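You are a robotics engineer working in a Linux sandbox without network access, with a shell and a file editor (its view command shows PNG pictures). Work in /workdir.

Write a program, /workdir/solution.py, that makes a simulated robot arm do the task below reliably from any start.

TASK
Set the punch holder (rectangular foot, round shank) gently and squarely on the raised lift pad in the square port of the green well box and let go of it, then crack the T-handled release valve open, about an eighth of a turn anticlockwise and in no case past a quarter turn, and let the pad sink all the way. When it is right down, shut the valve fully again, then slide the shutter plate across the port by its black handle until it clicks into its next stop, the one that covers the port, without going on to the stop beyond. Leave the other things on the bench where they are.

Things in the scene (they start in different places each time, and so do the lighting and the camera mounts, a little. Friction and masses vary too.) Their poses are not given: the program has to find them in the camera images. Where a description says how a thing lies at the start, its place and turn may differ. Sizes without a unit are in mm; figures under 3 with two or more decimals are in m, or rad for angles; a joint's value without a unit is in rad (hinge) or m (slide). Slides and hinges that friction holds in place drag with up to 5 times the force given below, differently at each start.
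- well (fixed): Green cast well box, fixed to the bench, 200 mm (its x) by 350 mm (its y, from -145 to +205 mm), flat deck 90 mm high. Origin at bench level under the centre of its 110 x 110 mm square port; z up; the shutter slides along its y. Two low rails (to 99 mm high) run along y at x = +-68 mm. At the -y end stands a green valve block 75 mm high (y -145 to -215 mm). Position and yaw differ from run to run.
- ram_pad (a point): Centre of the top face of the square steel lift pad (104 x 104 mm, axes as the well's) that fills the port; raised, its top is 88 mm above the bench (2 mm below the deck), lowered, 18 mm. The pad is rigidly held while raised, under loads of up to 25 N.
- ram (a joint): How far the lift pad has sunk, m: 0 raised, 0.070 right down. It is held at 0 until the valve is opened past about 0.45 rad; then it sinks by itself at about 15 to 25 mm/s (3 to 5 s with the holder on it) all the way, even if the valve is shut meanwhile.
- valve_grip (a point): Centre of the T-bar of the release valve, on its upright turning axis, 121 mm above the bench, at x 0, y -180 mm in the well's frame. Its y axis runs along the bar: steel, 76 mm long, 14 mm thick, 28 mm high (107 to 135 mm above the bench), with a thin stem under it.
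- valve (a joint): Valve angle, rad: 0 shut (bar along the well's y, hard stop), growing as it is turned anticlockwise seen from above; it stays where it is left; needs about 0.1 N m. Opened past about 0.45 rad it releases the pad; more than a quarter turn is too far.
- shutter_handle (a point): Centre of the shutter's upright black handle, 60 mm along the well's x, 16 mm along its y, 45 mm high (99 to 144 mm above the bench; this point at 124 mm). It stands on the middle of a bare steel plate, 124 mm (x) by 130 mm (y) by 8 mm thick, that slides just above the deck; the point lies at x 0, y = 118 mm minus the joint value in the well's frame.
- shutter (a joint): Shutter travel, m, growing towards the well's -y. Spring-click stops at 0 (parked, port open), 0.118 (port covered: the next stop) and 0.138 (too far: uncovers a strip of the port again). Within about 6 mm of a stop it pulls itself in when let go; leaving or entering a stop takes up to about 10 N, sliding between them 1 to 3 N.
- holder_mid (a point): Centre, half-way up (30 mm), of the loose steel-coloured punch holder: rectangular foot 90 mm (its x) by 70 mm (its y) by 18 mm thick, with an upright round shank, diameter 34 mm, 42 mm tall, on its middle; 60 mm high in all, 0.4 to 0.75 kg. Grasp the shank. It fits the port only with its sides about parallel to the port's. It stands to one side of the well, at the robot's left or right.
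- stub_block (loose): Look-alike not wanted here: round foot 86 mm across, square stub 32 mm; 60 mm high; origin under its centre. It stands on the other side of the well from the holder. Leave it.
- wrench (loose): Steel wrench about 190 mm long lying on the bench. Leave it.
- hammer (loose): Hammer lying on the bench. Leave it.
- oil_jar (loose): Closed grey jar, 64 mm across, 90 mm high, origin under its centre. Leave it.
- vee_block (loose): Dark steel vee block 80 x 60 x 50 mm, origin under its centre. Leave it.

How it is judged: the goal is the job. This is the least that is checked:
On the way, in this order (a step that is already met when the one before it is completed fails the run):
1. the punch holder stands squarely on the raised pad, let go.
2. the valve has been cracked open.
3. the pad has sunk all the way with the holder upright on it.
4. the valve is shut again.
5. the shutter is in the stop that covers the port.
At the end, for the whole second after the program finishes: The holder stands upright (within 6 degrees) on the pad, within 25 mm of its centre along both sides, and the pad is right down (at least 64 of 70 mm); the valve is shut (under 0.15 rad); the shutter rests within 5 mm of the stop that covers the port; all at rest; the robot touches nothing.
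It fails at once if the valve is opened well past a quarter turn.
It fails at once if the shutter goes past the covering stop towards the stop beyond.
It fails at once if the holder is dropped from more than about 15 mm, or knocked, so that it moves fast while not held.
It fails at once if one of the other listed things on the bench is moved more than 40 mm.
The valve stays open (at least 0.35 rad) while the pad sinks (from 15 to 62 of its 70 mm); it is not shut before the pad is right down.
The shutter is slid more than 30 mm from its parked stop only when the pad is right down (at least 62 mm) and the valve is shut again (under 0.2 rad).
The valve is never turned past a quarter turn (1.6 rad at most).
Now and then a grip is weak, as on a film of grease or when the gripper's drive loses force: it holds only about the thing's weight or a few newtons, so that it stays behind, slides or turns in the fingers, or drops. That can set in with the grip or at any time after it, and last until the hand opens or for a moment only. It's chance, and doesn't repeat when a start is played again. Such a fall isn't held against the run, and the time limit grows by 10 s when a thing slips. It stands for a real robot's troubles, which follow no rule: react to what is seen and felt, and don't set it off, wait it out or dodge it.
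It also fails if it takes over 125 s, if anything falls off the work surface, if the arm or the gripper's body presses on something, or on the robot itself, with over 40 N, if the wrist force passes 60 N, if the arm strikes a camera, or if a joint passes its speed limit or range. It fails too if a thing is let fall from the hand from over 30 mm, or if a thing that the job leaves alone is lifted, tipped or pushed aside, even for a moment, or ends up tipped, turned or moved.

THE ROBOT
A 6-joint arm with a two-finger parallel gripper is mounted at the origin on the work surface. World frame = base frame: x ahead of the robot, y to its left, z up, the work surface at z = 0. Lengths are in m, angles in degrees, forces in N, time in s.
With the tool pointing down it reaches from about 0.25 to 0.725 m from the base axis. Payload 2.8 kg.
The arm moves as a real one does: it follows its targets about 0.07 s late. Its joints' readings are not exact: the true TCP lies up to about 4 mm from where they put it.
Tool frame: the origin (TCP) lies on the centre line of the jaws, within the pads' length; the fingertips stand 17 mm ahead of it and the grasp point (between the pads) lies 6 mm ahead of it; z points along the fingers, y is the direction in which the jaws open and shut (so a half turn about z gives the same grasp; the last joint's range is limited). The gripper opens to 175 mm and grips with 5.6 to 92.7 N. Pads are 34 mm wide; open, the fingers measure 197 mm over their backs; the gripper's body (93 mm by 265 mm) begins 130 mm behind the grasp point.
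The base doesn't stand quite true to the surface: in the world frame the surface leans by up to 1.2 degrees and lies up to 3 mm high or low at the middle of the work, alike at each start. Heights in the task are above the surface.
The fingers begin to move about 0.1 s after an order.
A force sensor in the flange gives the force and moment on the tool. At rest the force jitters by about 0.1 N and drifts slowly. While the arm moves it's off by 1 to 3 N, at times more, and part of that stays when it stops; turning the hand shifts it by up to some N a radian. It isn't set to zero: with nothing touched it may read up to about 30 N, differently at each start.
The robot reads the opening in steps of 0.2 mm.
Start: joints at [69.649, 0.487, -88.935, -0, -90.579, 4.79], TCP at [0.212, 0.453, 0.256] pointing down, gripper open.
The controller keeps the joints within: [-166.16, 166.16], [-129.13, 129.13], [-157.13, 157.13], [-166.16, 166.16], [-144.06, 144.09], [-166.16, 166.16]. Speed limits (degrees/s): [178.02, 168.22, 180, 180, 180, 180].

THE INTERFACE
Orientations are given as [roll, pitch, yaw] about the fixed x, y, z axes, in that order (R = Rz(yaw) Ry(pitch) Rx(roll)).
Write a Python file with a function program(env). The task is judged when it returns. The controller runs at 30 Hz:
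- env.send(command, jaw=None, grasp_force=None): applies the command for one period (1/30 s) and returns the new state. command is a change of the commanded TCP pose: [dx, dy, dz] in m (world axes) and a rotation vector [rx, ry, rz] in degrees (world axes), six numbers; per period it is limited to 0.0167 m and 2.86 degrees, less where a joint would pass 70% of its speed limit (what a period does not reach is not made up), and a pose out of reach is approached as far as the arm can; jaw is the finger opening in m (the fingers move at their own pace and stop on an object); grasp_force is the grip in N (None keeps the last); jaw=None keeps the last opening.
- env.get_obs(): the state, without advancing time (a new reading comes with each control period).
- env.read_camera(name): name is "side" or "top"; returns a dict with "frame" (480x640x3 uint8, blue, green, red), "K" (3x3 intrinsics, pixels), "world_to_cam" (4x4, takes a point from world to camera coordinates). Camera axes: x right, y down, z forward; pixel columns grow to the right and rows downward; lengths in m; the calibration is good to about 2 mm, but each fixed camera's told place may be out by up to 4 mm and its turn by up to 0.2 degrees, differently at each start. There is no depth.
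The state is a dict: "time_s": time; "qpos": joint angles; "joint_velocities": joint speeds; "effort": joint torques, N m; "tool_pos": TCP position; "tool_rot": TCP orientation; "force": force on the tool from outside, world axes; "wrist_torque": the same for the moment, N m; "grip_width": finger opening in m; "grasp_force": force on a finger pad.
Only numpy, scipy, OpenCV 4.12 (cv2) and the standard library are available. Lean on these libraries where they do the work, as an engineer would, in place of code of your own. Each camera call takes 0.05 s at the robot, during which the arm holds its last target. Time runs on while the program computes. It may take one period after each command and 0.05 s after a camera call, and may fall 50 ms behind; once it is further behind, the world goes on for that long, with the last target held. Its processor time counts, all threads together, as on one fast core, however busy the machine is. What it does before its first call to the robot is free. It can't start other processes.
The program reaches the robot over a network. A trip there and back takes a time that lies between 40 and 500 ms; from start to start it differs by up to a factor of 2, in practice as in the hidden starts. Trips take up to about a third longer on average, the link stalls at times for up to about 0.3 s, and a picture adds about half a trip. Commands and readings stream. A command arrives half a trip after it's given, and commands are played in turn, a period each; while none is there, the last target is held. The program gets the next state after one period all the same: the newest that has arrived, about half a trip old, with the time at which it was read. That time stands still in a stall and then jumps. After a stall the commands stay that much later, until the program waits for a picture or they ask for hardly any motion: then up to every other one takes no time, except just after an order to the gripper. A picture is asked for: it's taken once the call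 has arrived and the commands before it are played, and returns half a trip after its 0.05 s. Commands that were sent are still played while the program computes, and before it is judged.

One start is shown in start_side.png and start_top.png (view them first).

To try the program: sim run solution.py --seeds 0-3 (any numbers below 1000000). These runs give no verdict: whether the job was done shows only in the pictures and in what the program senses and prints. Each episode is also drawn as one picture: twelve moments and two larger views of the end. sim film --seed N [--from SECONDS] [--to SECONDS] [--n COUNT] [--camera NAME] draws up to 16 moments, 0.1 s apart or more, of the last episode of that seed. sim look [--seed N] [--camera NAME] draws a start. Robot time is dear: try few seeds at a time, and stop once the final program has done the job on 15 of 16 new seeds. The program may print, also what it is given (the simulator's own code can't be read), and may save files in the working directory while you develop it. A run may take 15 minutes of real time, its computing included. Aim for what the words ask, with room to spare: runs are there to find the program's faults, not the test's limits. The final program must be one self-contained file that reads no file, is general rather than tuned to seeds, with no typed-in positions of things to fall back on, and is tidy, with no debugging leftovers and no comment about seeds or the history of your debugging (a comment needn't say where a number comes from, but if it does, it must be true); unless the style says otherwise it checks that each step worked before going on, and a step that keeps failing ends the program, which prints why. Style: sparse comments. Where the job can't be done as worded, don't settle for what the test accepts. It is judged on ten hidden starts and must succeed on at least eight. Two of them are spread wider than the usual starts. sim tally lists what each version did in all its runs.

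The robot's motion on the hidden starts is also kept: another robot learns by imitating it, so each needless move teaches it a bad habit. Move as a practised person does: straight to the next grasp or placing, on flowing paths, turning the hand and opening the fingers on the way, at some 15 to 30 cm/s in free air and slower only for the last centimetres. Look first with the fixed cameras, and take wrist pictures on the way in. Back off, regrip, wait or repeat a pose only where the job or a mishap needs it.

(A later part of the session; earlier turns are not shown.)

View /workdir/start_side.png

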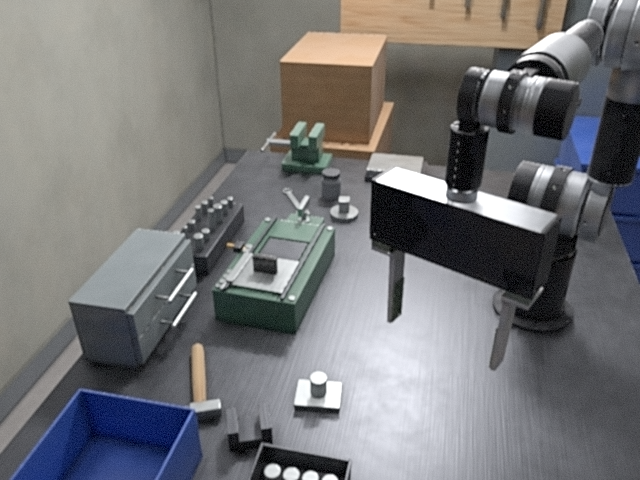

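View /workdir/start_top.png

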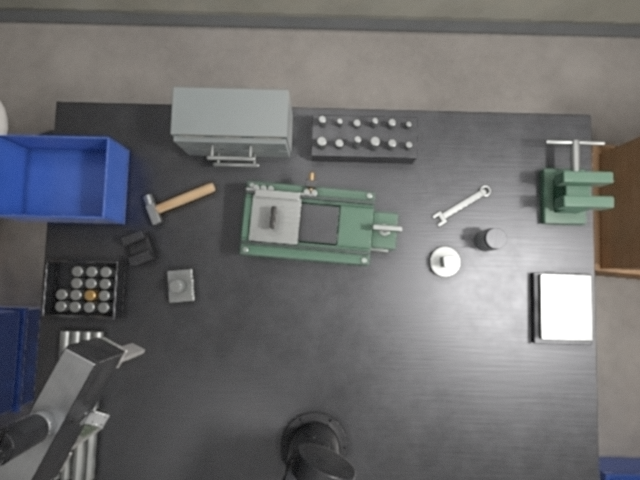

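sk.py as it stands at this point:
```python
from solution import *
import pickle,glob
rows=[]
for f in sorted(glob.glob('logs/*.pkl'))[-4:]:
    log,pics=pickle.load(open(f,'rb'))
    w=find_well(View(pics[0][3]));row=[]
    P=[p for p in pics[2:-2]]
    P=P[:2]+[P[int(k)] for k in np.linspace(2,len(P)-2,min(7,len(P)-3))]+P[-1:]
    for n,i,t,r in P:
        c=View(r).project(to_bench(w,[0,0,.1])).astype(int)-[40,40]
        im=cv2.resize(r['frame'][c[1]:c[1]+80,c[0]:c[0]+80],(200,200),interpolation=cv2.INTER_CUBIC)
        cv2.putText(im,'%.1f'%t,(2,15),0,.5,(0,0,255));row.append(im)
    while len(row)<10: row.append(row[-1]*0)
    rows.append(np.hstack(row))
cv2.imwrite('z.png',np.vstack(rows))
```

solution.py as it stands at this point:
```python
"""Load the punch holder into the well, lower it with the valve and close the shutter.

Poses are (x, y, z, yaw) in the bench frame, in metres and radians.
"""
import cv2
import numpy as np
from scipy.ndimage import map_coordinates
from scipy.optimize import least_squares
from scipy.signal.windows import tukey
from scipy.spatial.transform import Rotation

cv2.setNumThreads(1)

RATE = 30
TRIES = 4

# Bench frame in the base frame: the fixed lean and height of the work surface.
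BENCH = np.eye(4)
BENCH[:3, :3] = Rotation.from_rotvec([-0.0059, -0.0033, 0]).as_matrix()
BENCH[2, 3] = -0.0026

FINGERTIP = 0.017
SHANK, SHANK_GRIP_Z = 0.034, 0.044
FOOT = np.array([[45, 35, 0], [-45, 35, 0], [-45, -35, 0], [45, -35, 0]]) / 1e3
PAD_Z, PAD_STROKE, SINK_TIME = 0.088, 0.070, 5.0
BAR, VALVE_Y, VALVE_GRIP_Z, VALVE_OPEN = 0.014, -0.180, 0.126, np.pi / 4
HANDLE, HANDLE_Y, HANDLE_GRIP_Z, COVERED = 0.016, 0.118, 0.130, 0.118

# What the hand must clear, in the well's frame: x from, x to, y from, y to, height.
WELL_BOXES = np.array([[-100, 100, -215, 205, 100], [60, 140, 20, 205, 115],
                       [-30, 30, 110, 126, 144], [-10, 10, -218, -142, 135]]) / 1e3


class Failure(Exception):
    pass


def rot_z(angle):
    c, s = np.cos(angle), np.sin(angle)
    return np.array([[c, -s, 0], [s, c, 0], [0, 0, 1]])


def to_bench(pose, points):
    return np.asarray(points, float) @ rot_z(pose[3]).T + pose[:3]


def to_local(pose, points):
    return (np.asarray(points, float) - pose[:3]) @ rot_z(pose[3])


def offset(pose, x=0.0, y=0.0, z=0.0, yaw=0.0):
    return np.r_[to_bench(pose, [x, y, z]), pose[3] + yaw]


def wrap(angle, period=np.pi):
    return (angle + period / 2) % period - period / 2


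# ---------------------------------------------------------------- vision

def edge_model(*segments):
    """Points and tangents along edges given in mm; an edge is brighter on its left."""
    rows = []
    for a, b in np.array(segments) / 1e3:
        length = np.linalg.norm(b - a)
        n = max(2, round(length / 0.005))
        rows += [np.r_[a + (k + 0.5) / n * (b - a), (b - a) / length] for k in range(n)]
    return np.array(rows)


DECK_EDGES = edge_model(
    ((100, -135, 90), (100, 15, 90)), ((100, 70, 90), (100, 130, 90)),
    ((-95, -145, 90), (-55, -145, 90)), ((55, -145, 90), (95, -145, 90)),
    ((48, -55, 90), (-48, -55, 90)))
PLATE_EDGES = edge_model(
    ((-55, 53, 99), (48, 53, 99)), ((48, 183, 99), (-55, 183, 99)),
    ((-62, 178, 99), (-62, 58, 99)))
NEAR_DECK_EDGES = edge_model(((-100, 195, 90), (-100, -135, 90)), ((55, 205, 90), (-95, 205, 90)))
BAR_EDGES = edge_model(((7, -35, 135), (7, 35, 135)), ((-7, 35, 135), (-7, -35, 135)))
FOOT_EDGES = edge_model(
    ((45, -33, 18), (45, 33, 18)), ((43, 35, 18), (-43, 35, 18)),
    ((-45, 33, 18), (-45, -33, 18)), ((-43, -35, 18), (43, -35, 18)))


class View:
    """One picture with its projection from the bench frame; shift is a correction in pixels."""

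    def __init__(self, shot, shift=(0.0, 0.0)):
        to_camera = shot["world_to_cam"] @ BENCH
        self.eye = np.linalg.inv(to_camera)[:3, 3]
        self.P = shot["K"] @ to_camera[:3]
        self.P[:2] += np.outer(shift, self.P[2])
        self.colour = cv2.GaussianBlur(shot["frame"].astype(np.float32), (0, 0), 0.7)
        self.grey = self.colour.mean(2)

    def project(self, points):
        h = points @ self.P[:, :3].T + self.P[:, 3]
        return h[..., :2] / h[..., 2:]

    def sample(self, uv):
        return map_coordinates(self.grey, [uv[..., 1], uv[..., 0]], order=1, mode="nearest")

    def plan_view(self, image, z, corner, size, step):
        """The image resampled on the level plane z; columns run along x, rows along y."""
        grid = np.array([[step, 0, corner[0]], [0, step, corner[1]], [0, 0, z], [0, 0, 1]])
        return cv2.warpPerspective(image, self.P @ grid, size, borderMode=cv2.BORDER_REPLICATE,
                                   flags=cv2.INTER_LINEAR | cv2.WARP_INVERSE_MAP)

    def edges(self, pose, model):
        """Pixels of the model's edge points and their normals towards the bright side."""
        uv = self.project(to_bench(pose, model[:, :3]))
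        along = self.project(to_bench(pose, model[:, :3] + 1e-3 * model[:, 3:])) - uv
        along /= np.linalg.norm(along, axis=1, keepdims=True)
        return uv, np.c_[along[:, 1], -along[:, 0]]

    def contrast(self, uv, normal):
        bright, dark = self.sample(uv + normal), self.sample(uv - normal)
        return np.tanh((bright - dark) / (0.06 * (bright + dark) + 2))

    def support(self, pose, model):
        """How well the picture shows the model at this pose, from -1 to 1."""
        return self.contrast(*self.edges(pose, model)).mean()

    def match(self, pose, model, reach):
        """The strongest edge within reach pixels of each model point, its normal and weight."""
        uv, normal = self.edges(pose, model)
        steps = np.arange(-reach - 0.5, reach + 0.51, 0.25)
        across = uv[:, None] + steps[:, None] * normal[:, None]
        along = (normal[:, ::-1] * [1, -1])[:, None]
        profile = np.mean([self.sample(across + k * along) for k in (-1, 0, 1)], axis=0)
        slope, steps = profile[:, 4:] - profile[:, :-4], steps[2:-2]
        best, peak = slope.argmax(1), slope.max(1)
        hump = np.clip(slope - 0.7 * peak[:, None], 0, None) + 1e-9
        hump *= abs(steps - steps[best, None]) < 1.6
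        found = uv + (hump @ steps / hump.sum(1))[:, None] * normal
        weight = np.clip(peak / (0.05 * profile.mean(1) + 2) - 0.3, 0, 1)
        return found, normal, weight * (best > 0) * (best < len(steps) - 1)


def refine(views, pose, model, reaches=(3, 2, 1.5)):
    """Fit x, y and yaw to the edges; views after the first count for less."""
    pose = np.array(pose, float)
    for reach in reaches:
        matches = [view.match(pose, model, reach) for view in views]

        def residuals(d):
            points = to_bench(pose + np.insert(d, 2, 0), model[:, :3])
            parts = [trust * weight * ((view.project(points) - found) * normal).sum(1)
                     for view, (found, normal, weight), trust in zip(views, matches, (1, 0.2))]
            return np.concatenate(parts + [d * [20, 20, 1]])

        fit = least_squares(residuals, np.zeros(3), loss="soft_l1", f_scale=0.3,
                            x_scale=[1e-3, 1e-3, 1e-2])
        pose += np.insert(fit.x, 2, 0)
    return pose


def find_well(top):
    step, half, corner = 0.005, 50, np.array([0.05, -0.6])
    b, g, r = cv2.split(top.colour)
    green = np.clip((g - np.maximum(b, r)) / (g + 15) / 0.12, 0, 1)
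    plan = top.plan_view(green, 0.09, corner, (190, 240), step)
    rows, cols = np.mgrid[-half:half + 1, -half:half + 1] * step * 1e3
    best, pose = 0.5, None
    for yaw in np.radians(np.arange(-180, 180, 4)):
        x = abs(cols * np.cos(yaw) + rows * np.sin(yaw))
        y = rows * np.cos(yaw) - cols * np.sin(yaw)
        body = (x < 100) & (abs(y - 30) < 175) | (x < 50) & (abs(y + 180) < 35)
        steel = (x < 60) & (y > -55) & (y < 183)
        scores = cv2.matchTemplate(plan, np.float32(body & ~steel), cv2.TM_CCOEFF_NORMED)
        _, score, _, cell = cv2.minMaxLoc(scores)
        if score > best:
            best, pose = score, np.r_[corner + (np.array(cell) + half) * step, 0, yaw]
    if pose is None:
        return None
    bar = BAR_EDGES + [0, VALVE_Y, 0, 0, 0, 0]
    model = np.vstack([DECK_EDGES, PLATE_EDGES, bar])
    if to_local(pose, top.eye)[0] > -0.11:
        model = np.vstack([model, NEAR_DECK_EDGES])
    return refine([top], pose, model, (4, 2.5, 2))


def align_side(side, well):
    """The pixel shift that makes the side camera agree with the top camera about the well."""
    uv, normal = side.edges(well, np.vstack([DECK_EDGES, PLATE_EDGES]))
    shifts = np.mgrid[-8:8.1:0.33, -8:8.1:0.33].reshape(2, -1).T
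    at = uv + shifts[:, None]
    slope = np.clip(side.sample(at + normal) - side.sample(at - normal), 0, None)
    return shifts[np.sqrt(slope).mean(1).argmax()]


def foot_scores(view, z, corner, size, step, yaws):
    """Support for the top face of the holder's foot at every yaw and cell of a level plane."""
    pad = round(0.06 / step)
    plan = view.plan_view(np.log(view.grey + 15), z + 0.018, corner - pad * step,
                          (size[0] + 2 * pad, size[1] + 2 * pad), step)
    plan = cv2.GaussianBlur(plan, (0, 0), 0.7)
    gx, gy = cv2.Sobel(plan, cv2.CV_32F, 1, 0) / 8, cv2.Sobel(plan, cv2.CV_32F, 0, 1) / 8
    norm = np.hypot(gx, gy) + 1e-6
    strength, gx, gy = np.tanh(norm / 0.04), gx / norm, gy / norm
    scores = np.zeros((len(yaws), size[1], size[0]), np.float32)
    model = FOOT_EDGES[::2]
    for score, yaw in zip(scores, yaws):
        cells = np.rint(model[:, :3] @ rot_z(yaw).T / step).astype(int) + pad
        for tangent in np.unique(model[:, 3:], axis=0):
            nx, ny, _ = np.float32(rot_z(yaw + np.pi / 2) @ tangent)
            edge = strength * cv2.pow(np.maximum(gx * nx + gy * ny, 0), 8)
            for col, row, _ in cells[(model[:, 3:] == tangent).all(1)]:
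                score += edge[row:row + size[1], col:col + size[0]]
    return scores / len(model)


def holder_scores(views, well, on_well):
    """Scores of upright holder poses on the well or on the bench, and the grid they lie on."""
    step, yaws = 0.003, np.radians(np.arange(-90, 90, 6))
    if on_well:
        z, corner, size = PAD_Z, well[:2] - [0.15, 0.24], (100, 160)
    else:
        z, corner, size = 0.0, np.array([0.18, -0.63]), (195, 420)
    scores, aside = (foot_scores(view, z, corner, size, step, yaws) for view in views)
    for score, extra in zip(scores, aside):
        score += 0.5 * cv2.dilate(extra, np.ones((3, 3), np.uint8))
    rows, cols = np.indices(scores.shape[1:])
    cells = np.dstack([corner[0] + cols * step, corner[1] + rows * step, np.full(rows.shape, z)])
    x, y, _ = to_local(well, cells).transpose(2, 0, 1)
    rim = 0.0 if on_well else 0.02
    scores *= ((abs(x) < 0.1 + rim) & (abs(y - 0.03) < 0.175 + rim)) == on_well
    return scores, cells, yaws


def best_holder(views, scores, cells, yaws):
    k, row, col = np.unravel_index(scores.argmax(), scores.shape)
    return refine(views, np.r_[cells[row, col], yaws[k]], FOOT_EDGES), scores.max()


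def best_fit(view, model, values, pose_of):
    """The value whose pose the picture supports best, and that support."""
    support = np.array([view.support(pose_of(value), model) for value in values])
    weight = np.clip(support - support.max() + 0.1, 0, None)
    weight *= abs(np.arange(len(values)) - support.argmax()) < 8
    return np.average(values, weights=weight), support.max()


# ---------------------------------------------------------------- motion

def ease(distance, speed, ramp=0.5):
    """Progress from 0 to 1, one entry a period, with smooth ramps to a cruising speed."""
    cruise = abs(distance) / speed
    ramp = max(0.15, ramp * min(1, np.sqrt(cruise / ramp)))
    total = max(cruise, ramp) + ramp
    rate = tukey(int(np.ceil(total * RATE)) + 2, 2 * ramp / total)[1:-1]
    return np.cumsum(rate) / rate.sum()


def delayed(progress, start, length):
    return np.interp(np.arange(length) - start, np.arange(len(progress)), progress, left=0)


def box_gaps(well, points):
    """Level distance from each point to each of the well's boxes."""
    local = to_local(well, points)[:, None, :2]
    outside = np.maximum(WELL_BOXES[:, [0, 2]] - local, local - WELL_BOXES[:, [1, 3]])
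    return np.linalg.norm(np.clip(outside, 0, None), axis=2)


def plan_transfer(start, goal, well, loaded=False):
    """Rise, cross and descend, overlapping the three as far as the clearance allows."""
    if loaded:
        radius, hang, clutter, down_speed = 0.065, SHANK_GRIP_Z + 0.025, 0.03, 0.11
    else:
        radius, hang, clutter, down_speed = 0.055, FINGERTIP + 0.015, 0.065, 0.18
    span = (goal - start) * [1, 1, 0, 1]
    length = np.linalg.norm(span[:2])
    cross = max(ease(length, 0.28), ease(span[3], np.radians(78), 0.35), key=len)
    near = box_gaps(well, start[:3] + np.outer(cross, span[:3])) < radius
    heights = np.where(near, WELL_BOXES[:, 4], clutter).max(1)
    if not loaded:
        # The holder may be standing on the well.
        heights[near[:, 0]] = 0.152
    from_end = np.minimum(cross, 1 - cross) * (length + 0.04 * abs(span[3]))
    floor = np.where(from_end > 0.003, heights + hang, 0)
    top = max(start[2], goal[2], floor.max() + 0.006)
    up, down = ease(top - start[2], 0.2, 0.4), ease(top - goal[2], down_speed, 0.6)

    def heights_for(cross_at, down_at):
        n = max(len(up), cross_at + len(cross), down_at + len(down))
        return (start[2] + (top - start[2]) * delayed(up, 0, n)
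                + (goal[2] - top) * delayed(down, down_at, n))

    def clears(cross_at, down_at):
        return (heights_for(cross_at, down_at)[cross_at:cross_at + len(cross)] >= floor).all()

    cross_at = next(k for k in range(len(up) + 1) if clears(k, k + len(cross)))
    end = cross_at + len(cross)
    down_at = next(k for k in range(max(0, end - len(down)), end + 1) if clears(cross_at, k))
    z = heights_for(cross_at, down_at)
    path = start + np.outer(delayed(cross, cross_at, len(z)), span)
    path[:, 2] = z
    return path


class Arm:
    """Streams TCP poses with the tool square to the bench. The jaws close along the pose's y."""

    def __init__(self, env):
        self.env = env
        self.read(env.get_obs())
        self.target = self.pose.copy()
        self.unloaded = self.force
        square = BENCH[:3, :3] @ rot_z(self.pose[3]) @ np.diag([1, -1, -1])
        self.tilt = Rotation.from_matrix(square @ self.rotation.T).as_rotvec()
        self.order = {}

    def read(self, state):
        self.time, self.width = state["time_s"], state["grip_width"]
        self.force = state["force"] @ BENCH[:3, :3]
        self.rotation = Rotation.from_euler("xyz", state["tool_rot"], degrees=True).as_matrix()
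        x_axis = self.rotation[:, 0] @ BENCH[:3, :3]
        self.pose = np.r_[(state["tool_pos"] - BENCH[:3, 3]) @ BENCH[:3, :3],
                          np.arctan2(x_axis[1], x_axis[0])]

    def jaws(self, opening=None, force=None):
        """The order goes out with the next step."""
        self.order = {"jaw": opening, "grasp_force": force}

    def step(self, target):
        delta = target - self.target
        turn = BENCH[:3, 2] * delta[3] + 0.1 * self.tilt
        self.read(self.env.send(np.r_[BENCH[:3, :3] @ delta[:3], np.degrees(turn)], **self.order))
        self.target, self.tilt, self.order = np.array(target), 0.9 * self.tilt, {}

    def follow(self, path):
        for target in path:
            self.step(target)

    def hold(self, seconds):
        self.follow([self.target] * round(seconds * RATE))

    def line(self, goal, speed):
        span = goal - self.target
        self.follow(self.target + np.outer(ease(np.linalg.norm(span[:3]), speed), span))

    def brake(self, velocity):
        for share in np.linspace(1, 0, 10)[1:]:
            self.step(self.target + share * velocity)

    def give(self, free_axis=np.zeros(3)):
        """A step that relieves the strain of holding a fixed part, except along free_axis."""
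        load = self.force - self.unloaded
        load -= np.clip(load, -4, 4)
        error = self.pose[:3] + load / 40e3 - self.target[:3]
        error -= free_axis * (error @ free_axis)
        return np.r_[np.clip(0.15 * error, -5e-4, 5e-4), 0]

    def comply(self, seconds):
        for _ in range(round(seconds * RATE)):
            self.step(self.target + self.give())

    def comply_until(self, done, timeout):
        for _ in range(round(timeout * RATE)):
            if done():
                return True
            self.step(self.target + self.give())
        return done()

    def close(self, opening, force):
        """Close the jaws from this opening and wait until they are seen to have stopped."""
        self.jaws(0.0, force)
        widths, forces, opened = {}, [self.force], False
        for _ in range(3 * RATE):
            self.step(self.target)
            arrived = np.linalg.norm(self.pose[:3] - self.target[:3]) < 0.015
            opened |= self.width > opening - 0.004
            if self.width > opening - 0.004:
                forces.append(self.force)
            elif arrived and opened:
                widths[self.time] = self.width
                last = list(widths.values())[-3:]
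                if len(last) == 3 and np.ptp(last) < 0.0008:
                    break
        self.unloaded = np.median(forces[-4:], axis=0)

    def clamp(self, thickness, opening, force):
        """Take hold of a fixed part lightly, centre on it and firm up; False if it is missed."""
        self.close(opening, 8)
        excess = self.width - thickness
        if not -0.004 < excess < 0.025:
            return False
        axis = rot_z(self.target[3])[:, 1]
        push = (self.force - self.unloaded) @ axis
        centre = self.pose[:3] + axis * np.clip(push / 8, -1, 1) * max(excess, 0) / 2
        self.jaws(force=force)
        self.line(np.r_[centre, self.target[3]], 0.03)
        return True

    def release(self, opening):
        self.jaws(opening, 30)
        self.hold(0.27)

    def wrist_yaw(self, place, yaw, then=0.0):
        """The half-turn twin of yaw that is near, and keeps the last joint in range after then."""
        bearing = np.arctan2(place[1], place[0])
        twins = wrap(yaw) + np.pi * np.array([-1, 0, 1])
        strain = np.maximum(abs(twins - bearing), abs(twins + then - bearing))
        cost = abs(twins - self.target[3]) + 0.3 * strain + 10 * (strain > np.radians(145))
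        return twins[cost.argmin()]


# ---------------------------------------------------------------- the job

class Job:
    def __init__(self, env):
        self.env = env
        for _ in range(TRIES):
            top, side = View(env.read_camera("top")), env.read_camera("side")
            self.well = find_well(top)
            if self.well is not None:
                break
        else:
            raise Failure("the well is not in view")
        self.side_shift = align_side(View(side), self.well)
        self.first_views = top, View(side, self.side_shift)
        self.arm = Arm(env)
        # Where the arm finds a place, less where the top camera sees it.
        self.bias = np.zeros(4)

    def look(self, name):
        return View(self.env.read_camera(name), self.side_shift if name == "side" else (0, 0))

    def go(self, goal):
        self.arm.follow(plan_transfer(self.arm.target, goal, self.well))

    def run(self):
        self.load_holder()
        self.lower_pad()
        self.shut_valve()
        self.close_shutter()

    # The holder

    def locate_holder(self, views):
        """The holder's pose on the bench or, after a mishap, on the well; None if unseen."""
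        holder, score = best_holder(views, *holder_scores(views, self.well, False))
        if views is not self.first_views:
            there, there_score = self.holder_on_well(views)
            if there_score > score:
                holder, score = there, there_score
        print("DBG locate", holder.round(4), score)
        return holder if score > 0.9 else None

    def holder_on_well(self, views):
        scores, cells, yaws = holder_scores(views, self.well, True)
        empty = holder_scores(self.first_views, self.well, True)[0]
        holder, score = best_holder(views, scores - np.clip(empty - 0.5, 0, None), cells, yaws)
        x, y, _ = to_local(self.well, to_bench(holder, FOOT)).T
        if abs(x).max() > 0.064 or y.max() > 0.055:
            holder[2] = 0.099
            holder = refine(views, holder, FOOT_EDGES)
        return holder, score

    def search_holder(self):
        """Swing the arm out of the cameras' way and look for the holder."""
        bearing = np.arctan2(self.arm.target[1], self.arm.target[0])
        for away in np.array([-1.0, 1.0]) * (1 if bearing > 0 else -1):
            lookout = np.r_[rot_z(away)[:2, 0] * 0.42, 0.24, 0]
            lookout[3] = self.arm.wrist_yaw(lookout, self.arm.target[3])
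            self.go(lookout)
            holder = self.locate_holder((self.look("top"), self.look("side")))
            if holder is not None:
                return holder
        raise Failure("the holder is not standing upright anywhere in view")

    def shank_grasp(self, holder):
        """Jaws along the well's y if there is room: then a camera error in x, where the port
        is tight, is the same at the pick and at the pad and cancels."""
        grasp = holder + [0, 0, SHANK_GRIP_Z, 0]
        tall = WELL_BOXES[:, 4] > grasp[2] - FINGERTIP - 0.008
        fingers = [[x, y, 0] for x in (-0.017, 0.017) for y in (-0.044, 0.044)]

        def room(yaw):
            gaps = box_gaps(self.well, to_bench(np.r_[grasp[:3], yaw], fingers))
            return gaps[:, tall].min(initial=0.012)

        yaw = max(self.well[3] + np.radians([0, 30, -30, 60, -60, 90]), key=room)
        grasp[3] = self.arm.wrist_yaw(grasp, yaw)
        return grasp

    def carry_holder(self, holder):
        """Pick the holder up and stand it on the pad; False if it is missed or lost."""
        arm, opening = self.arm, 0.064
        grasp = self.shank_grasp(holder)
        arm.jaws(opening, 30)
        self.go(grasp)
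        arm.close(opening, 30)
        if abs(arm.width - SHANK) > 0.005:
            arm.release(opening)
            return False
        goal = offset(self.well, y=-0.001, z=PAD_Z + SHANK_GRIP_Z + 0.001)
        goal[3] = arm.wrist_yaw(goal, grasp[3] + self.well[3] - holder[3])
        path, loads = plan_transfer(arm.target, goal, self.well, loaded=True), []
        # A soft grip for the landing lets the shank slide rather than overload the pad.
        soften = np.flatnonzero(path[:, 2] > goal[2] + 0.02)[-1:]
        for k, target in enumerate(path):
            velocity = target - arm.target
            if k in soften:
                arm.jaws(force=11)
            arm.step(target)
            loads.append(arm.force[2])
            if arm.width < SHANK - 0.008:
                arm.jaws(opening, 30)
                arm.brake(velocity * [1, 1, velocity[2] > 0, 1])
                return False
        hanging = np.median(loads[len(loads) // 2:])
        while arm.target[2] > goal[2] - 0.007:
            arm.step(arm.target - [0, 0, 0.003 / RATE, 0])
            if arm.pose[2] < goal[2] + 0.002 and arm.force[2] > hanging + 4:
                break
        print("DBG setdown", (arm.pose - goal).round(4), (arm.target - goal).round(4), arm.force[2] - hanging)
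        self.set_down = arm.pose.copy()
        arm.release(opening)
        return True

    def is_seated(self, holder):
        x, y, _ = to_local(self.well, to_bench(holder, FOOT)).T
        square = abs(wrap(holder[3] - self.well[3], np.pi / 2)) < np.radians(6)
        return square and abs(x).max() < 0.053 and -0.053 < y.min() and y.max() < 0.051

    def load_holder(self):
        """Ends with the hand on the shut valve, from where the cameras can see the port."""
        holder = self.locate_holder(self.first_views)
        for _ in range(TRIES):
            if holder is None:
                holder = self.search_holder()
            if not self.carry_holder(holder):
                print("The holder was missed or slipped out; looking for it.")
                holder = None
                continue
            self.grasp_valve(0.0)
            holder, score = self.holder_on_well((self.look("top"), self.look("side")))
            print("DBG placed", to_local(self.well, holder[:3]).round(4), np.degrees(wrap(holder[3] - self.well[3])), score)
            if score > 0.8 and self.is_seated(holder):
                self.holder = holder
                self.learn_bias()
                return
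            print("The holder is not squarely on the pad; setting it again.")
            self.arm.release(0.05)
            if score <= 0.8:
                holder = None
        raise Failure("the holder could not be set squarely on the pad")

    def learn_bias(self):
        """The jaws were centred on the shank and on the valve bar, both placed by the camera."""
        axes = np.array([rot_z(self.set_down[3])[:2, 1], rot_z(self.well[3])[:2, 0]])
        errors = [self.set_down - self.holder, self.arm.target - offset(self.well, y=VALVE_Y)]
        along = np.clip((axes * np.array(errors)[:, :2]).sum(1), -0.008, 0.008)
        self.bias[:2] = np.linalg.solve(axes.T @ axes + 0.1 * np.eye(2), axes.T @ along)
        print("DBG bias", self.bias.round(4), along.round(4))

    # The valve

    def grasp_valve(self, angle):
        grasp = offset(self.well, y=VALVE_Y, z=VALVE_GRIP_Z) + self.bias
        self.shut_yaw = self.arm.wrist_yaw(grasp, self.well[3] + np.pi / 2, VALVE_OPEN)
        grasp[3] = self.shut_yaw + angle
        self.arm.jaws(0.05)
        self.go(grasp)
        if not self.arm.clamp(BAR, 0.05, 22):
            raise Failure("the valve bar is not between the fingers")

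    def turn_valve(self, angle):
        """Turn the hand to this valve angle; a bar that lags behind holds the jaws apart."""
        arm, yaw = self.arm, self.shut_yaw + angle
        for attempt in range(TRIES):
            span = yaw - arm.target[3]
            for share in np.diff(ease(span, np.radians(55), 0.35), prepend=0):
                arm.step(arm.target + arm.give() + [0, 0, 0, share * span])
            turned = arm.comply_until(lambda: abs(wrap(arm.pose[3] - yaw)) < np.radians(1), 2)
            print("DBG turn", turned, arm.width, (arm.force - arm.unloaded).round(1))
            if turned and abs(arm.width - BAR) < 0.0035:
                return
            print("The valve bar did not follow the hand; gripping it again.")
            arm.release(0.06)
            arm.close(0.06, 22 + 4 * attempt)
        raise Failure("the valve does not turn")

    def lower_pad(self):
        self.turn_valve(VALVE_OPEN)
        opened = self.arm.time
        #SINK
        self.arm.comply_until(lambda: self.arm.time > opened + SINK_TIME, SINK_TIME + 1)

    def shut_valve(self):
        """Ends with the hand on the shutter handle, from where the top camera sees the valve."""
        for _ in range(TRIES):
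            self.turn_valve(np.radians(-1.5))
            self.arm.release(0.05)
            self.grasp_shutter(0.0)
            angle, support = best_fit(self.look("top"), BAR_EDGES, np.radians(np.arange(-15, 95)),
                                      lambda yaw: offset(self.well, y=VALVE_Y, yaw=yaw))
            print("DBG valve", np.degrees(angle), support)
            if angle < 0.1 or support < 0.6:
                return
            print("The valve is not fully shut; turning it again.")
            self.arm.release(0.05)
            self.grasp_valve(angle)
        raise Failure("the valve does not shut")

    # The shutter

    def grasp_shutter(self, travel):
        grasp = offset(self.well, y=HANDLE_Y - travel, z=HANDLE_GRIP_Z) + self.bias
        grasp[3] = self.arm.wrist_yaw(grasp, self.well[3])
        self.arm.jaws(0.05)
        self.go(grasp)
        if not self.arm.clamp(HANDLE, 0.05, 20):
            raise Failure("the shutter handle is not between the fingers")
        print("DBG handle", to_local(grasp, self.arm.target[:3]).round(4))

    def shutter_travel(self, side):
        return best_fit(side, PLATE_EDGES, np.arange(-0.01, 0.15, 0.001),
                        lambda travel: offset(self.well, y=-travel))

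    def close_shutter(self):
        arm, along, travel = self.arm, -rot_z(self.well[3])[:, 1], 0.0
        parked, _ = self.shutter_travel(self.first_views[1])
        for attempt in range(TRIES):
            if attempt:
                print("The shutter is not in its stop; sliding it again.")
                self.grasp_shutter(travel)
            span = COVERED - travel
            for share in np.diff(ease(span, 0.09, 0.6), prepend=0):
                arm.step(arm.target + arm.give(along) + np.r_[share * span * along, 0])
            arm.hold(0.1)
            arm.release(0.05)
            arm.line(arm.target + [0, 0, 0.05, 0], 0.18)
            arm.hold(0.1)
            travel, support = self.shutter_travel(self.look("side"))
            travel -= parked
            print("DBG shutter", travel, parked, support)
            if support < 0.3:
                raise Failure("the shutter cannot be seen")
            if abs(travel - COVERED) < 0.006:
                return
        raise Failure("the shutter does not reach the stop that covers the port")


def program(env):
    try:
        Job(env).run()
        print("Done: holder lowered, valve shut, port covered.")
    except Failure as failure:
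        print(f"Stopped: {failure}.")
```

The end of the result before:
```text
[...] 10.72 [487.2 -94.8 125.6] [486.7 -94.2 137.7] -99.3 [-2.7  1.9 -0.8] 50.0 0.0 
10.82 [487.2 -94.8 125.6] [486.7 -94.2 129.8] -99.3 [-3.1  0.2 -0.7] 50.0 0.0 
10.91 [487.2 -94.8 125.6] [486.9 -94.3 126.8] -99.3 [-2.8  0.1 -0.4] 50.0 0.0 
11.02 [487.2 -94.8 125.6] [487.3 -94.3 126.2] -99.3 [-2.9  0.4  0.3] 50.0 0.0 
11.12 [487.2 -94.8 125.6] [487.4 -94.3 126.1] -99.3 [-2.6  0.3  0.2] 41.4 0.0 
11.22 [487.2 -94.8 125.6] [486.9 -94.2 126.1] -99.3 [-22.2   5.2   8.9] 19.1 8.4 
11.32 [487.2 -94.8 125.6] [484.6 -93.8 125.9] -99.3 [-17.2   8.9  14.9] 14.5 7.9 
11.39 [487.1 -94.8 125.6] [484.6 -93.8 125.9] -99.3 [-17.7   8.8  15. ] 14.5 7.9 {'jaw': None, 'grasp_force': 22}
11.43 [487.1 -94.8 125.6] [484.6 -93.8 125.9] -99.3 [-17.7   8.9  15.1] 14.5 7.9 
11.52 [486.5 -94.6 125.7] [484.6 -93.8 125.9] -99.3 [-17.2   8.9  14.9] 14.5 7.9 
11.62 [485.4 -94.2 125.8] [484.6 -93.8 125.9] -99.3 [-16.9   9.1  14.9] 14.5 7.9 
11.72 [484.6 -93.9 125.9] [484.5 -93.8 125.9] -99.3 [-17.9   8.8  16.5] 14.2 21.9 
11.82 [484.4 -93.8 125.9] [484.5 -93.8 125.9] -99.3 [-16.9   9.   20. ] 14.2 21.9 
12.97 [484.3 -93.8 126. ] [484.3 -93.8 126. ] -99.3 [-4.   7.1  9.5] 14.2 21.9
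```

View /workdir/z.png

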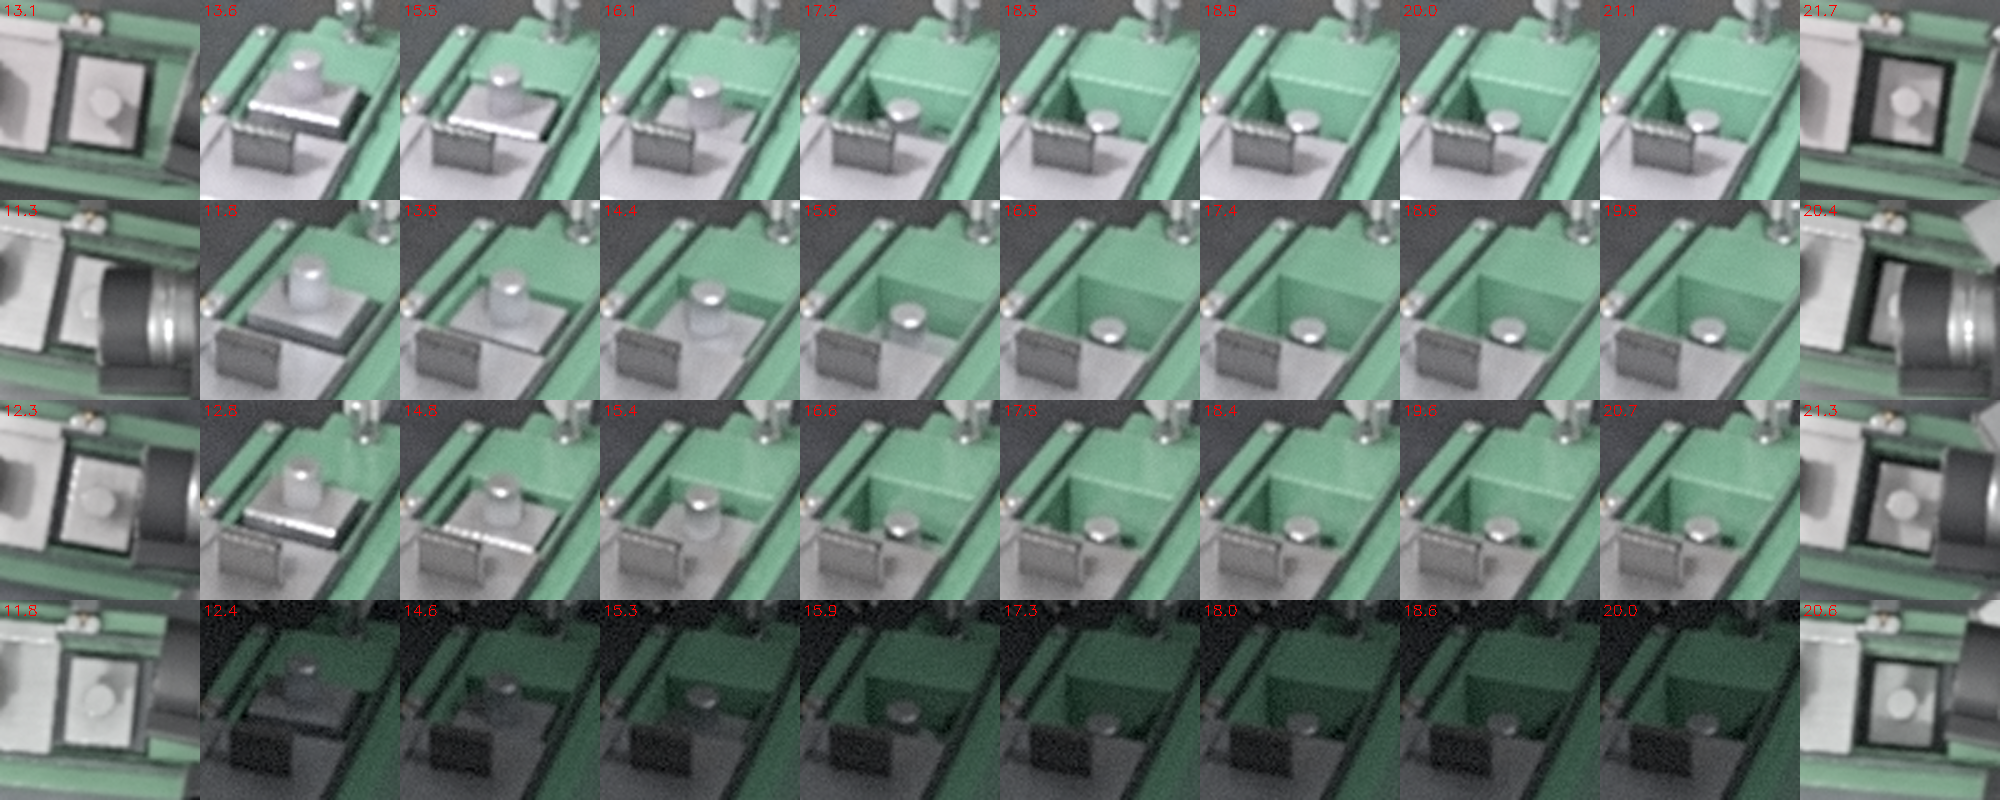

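```bash
cd /workdir; python3 - <<'E'
s=open('solution.py').read()
def rep(a,b):
    global s
    assert s.count(a)==1,(s.count(a),a)
    s=s.replace(a,b)
rep('''        self.colour = cv2.GaussianBlur(shot["frame"].astype(np.float32), (0, 0), 0.7)
        self.grey = self.colour.mean(2)
''','''        b, g, r = cv2.split(cv2.GaussianBlur(shot["frame"].astype(np.float32), (0, 0), 0.7))
        self.grey = (b + g + r) / 3
        self.green = (g - np.maximum(b, r)) / (g + 15)
''')
rep('''    def sample(self, uv):
        return map_coordinates(self.grey, [uv[..., 1], uv[..., 0]], order=1, mode="nearest")
''','''    def sample(self, uv, image=None):
        image = self.grey if image is None else image
        return map_coordinates(image, [uv[..., 1], uv[..., 0]], order=1, mode="nearest")
''')
rep('''    b, g, r = cv2.split(top.colour)
    green = np.clip((g - np.maximum(b, r)) / (g + 15) / 0.12, 0, 1)
    plan = top.plan_view(green, 0.09''','''    plan = top.plan_view(np.clip(top.green / 0.12, 0, 1), 0.09''')
rep('''def best_fit(''','''def sink_depth(side, holder):
    """How far the holder has sunk: where the green behind it gives way to the shank's top."""
    away = np.arctan2(*(holder[:2] - side.eye[:2])[::-1])
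    arc = away + np.radians(np.arange(-45, 46, 7.5))
    rim = holder[:3] + np.c_[SHANK / 2 * np.cos(arc), SHANK / 2 * np.sin(arc), 0 * arc + 0.06]
    depths = np.arange(-0.016, 0.09, 0.001)
    uv = side.project(rim - depths[:, None, None] * [0, 0, 1])
    green = side.sample(uv, side.green).mean(1)
    drop = np.convolve(green, np.r_[-np.ones(6), 0, np.ones(6)] * -1, "valid") * -1
    return depths[6 + drop.argmax()], drop.max() / 6


def best_fit(''')
s=s.replace('np.convolve(green, np.r_[-np.ones(6), 0, np.ones(6)] * -1, "valid") * -1','np.correlate(green, np.r_[np.ones(6), 0, -np.ones(6)], "valid")')
open('solution.py','w').write(s)
E
cat > t3.py <<'E'
from solution import *
import pickle,glob
np.set_printoptions(precision=2,suppress=True,linewidth=200)
ims=[]
for f in sorted(glob.glob('logs/*.pkl'))[-4:]:
    log,pics=pickle.load(open(f,'rb'))
    top0=View(pics[0][3]);w=find_well(top0);sh=align_side(View(pics[1][3]),w);s0=View(pics[1][3],sh)
    V=View(pics[2][3]),View(pics[3][3],sh)
    h,s=best_holder(V,*holder_scores(V,w,True));hs=refine(V[1:],h,FOOT_EDGES)
    print(to_local(w,h[:3])*1e3,to_local(w,hs[:3])*1e3,np.degrees([h[3]-w[3],hs[3]-w[3]]),s,V[1].support(hs,FOOT_EDGES))
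    print([(round(t,1),*[round(float(x)*1e3) for x in sink_depth(View(r,sh),h)]) for n,i,t,r in pics[3:-1] if n=='side'])
    s1=View(pics[-1][3],sh)
    for v,tr in((s0,0),(s1,.118)):
        out=[]
        for m in (PLATE_EDGES[:21],PLATE_EDGES[21:42]):
            p=offset(w,y=-tr);q,n,wt=v.match(p,m,3);uv,_=v.edges(p,m);uv2,_=v.edges(offset(p,y=-.001),m)
            out+=[np.median(((q-uv)*n).sum(1)/((uv2-uv)*n).sum(1)),v.support(p,m)]
        print('  ',np.array(out))
        c=v.project(to_bench(w,[0,.06,.1])).astype(int)-[60,50]
        im=cv2.resize(np.uint8(v.grey[c[1]:c[1]+100,c[0]:c[0]+120]/v.grey[c[1]:c[1]+100,c[0]:c[0]+120].max()*255),None,fx=4,fy=4,interpolation=cv2.INTER_CUBIC);im=cv2.cvtColor(im,8)
        for u in v.edges(p,PLATE_EDGES)[0]: cv2.circle(im,tuple(((u-c+.5)*4).astype(int)),1,(0,0,255),-1)
        ims.append(im)
cv2.imwrite('z.png',np.vstack([np.hstack(ims[0::2]),np.hstack(ims[1::2])]))
E
python3 t3.py
```

View /workdir/z.png

```text
[ 0.64 -5.11 88.  ] [-0.04 -1.33 88.  ] [ 0.41 -0.32] 1.2658858 0.7281652
[(13.6, -1, 56), (15.5, 16, 54), (16.1, 28, 56), (16.7, 42, 50), (17.2, 54, 59), (17.8, 67, 60), (18.3, 67, 60), (18.9, 67, 60), (19.5, 67, 59), (20.0, 67, 60), (20.6, 67, 58), (21.1, 67, 60)]
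   [ 3.77  0.83 -1.65  0.99]
   [-11.67  -0.19  -0.91   0.99]
[-1.19  0.62 88.  ] [-1.58  2.88 88.  ] [0.22 0.96] 0.8997915 0.64402604
[(11.8, 1, 62), (13.8, 17, 60), (14.4, 29, 63), (15.0, 40, 68), (15.6, 52, 68), (16.2, 65, 65), (16.8, 69, 67), (17.4, 69, 67), (18.0, 69, 66), (18.6, 69, 67), (19.2, 69, 66), (19.8, 69, 66)]
   [ 1.77  0.96 -1.13  0.99]
   [-0.79 -0.08 -1.63  0.98]
[-1.96  0.89 88.  ] [-3.21  4.8  88.  ] [ 0.48 -0.45] 1.2128558 0.74069977
[(12.8, 0, 57), (14.8, 20, 53), (15.4, 35, 48), (16.0, 48, 49), (16.6, 64, 50), (17.2, 69, 55), (17.8, 69, 54), (18.4, 69, 54), (18.9, 68, 53), (19.6, 69, 53), (20.1, 69, 54), (20.7, 68, 54)]
   [ 2.95  0.87 -2.45  0.97]
   [ 0.31 -0.07 -2.98  0.95]
[-1.95  2.6  88.  ] [-3.34  6.33 88.  ] [-0.04  0.18] 1.227371 0.5818493
[(12.4, 2, 63), (14.6, 24, 61), (15.3, 39, 67), (15.9, 55, 61), (16.6, 69, 62), (17.3, 69, 61), (18.0, 69, 65), (18.6, 69, 62), (19.3, 69, 65), (20.0, 69, 67)]
   [ 2.92  0.23 -0.05  1.  ]
   [-1.37 -0.42 -1.18  0.98]
```

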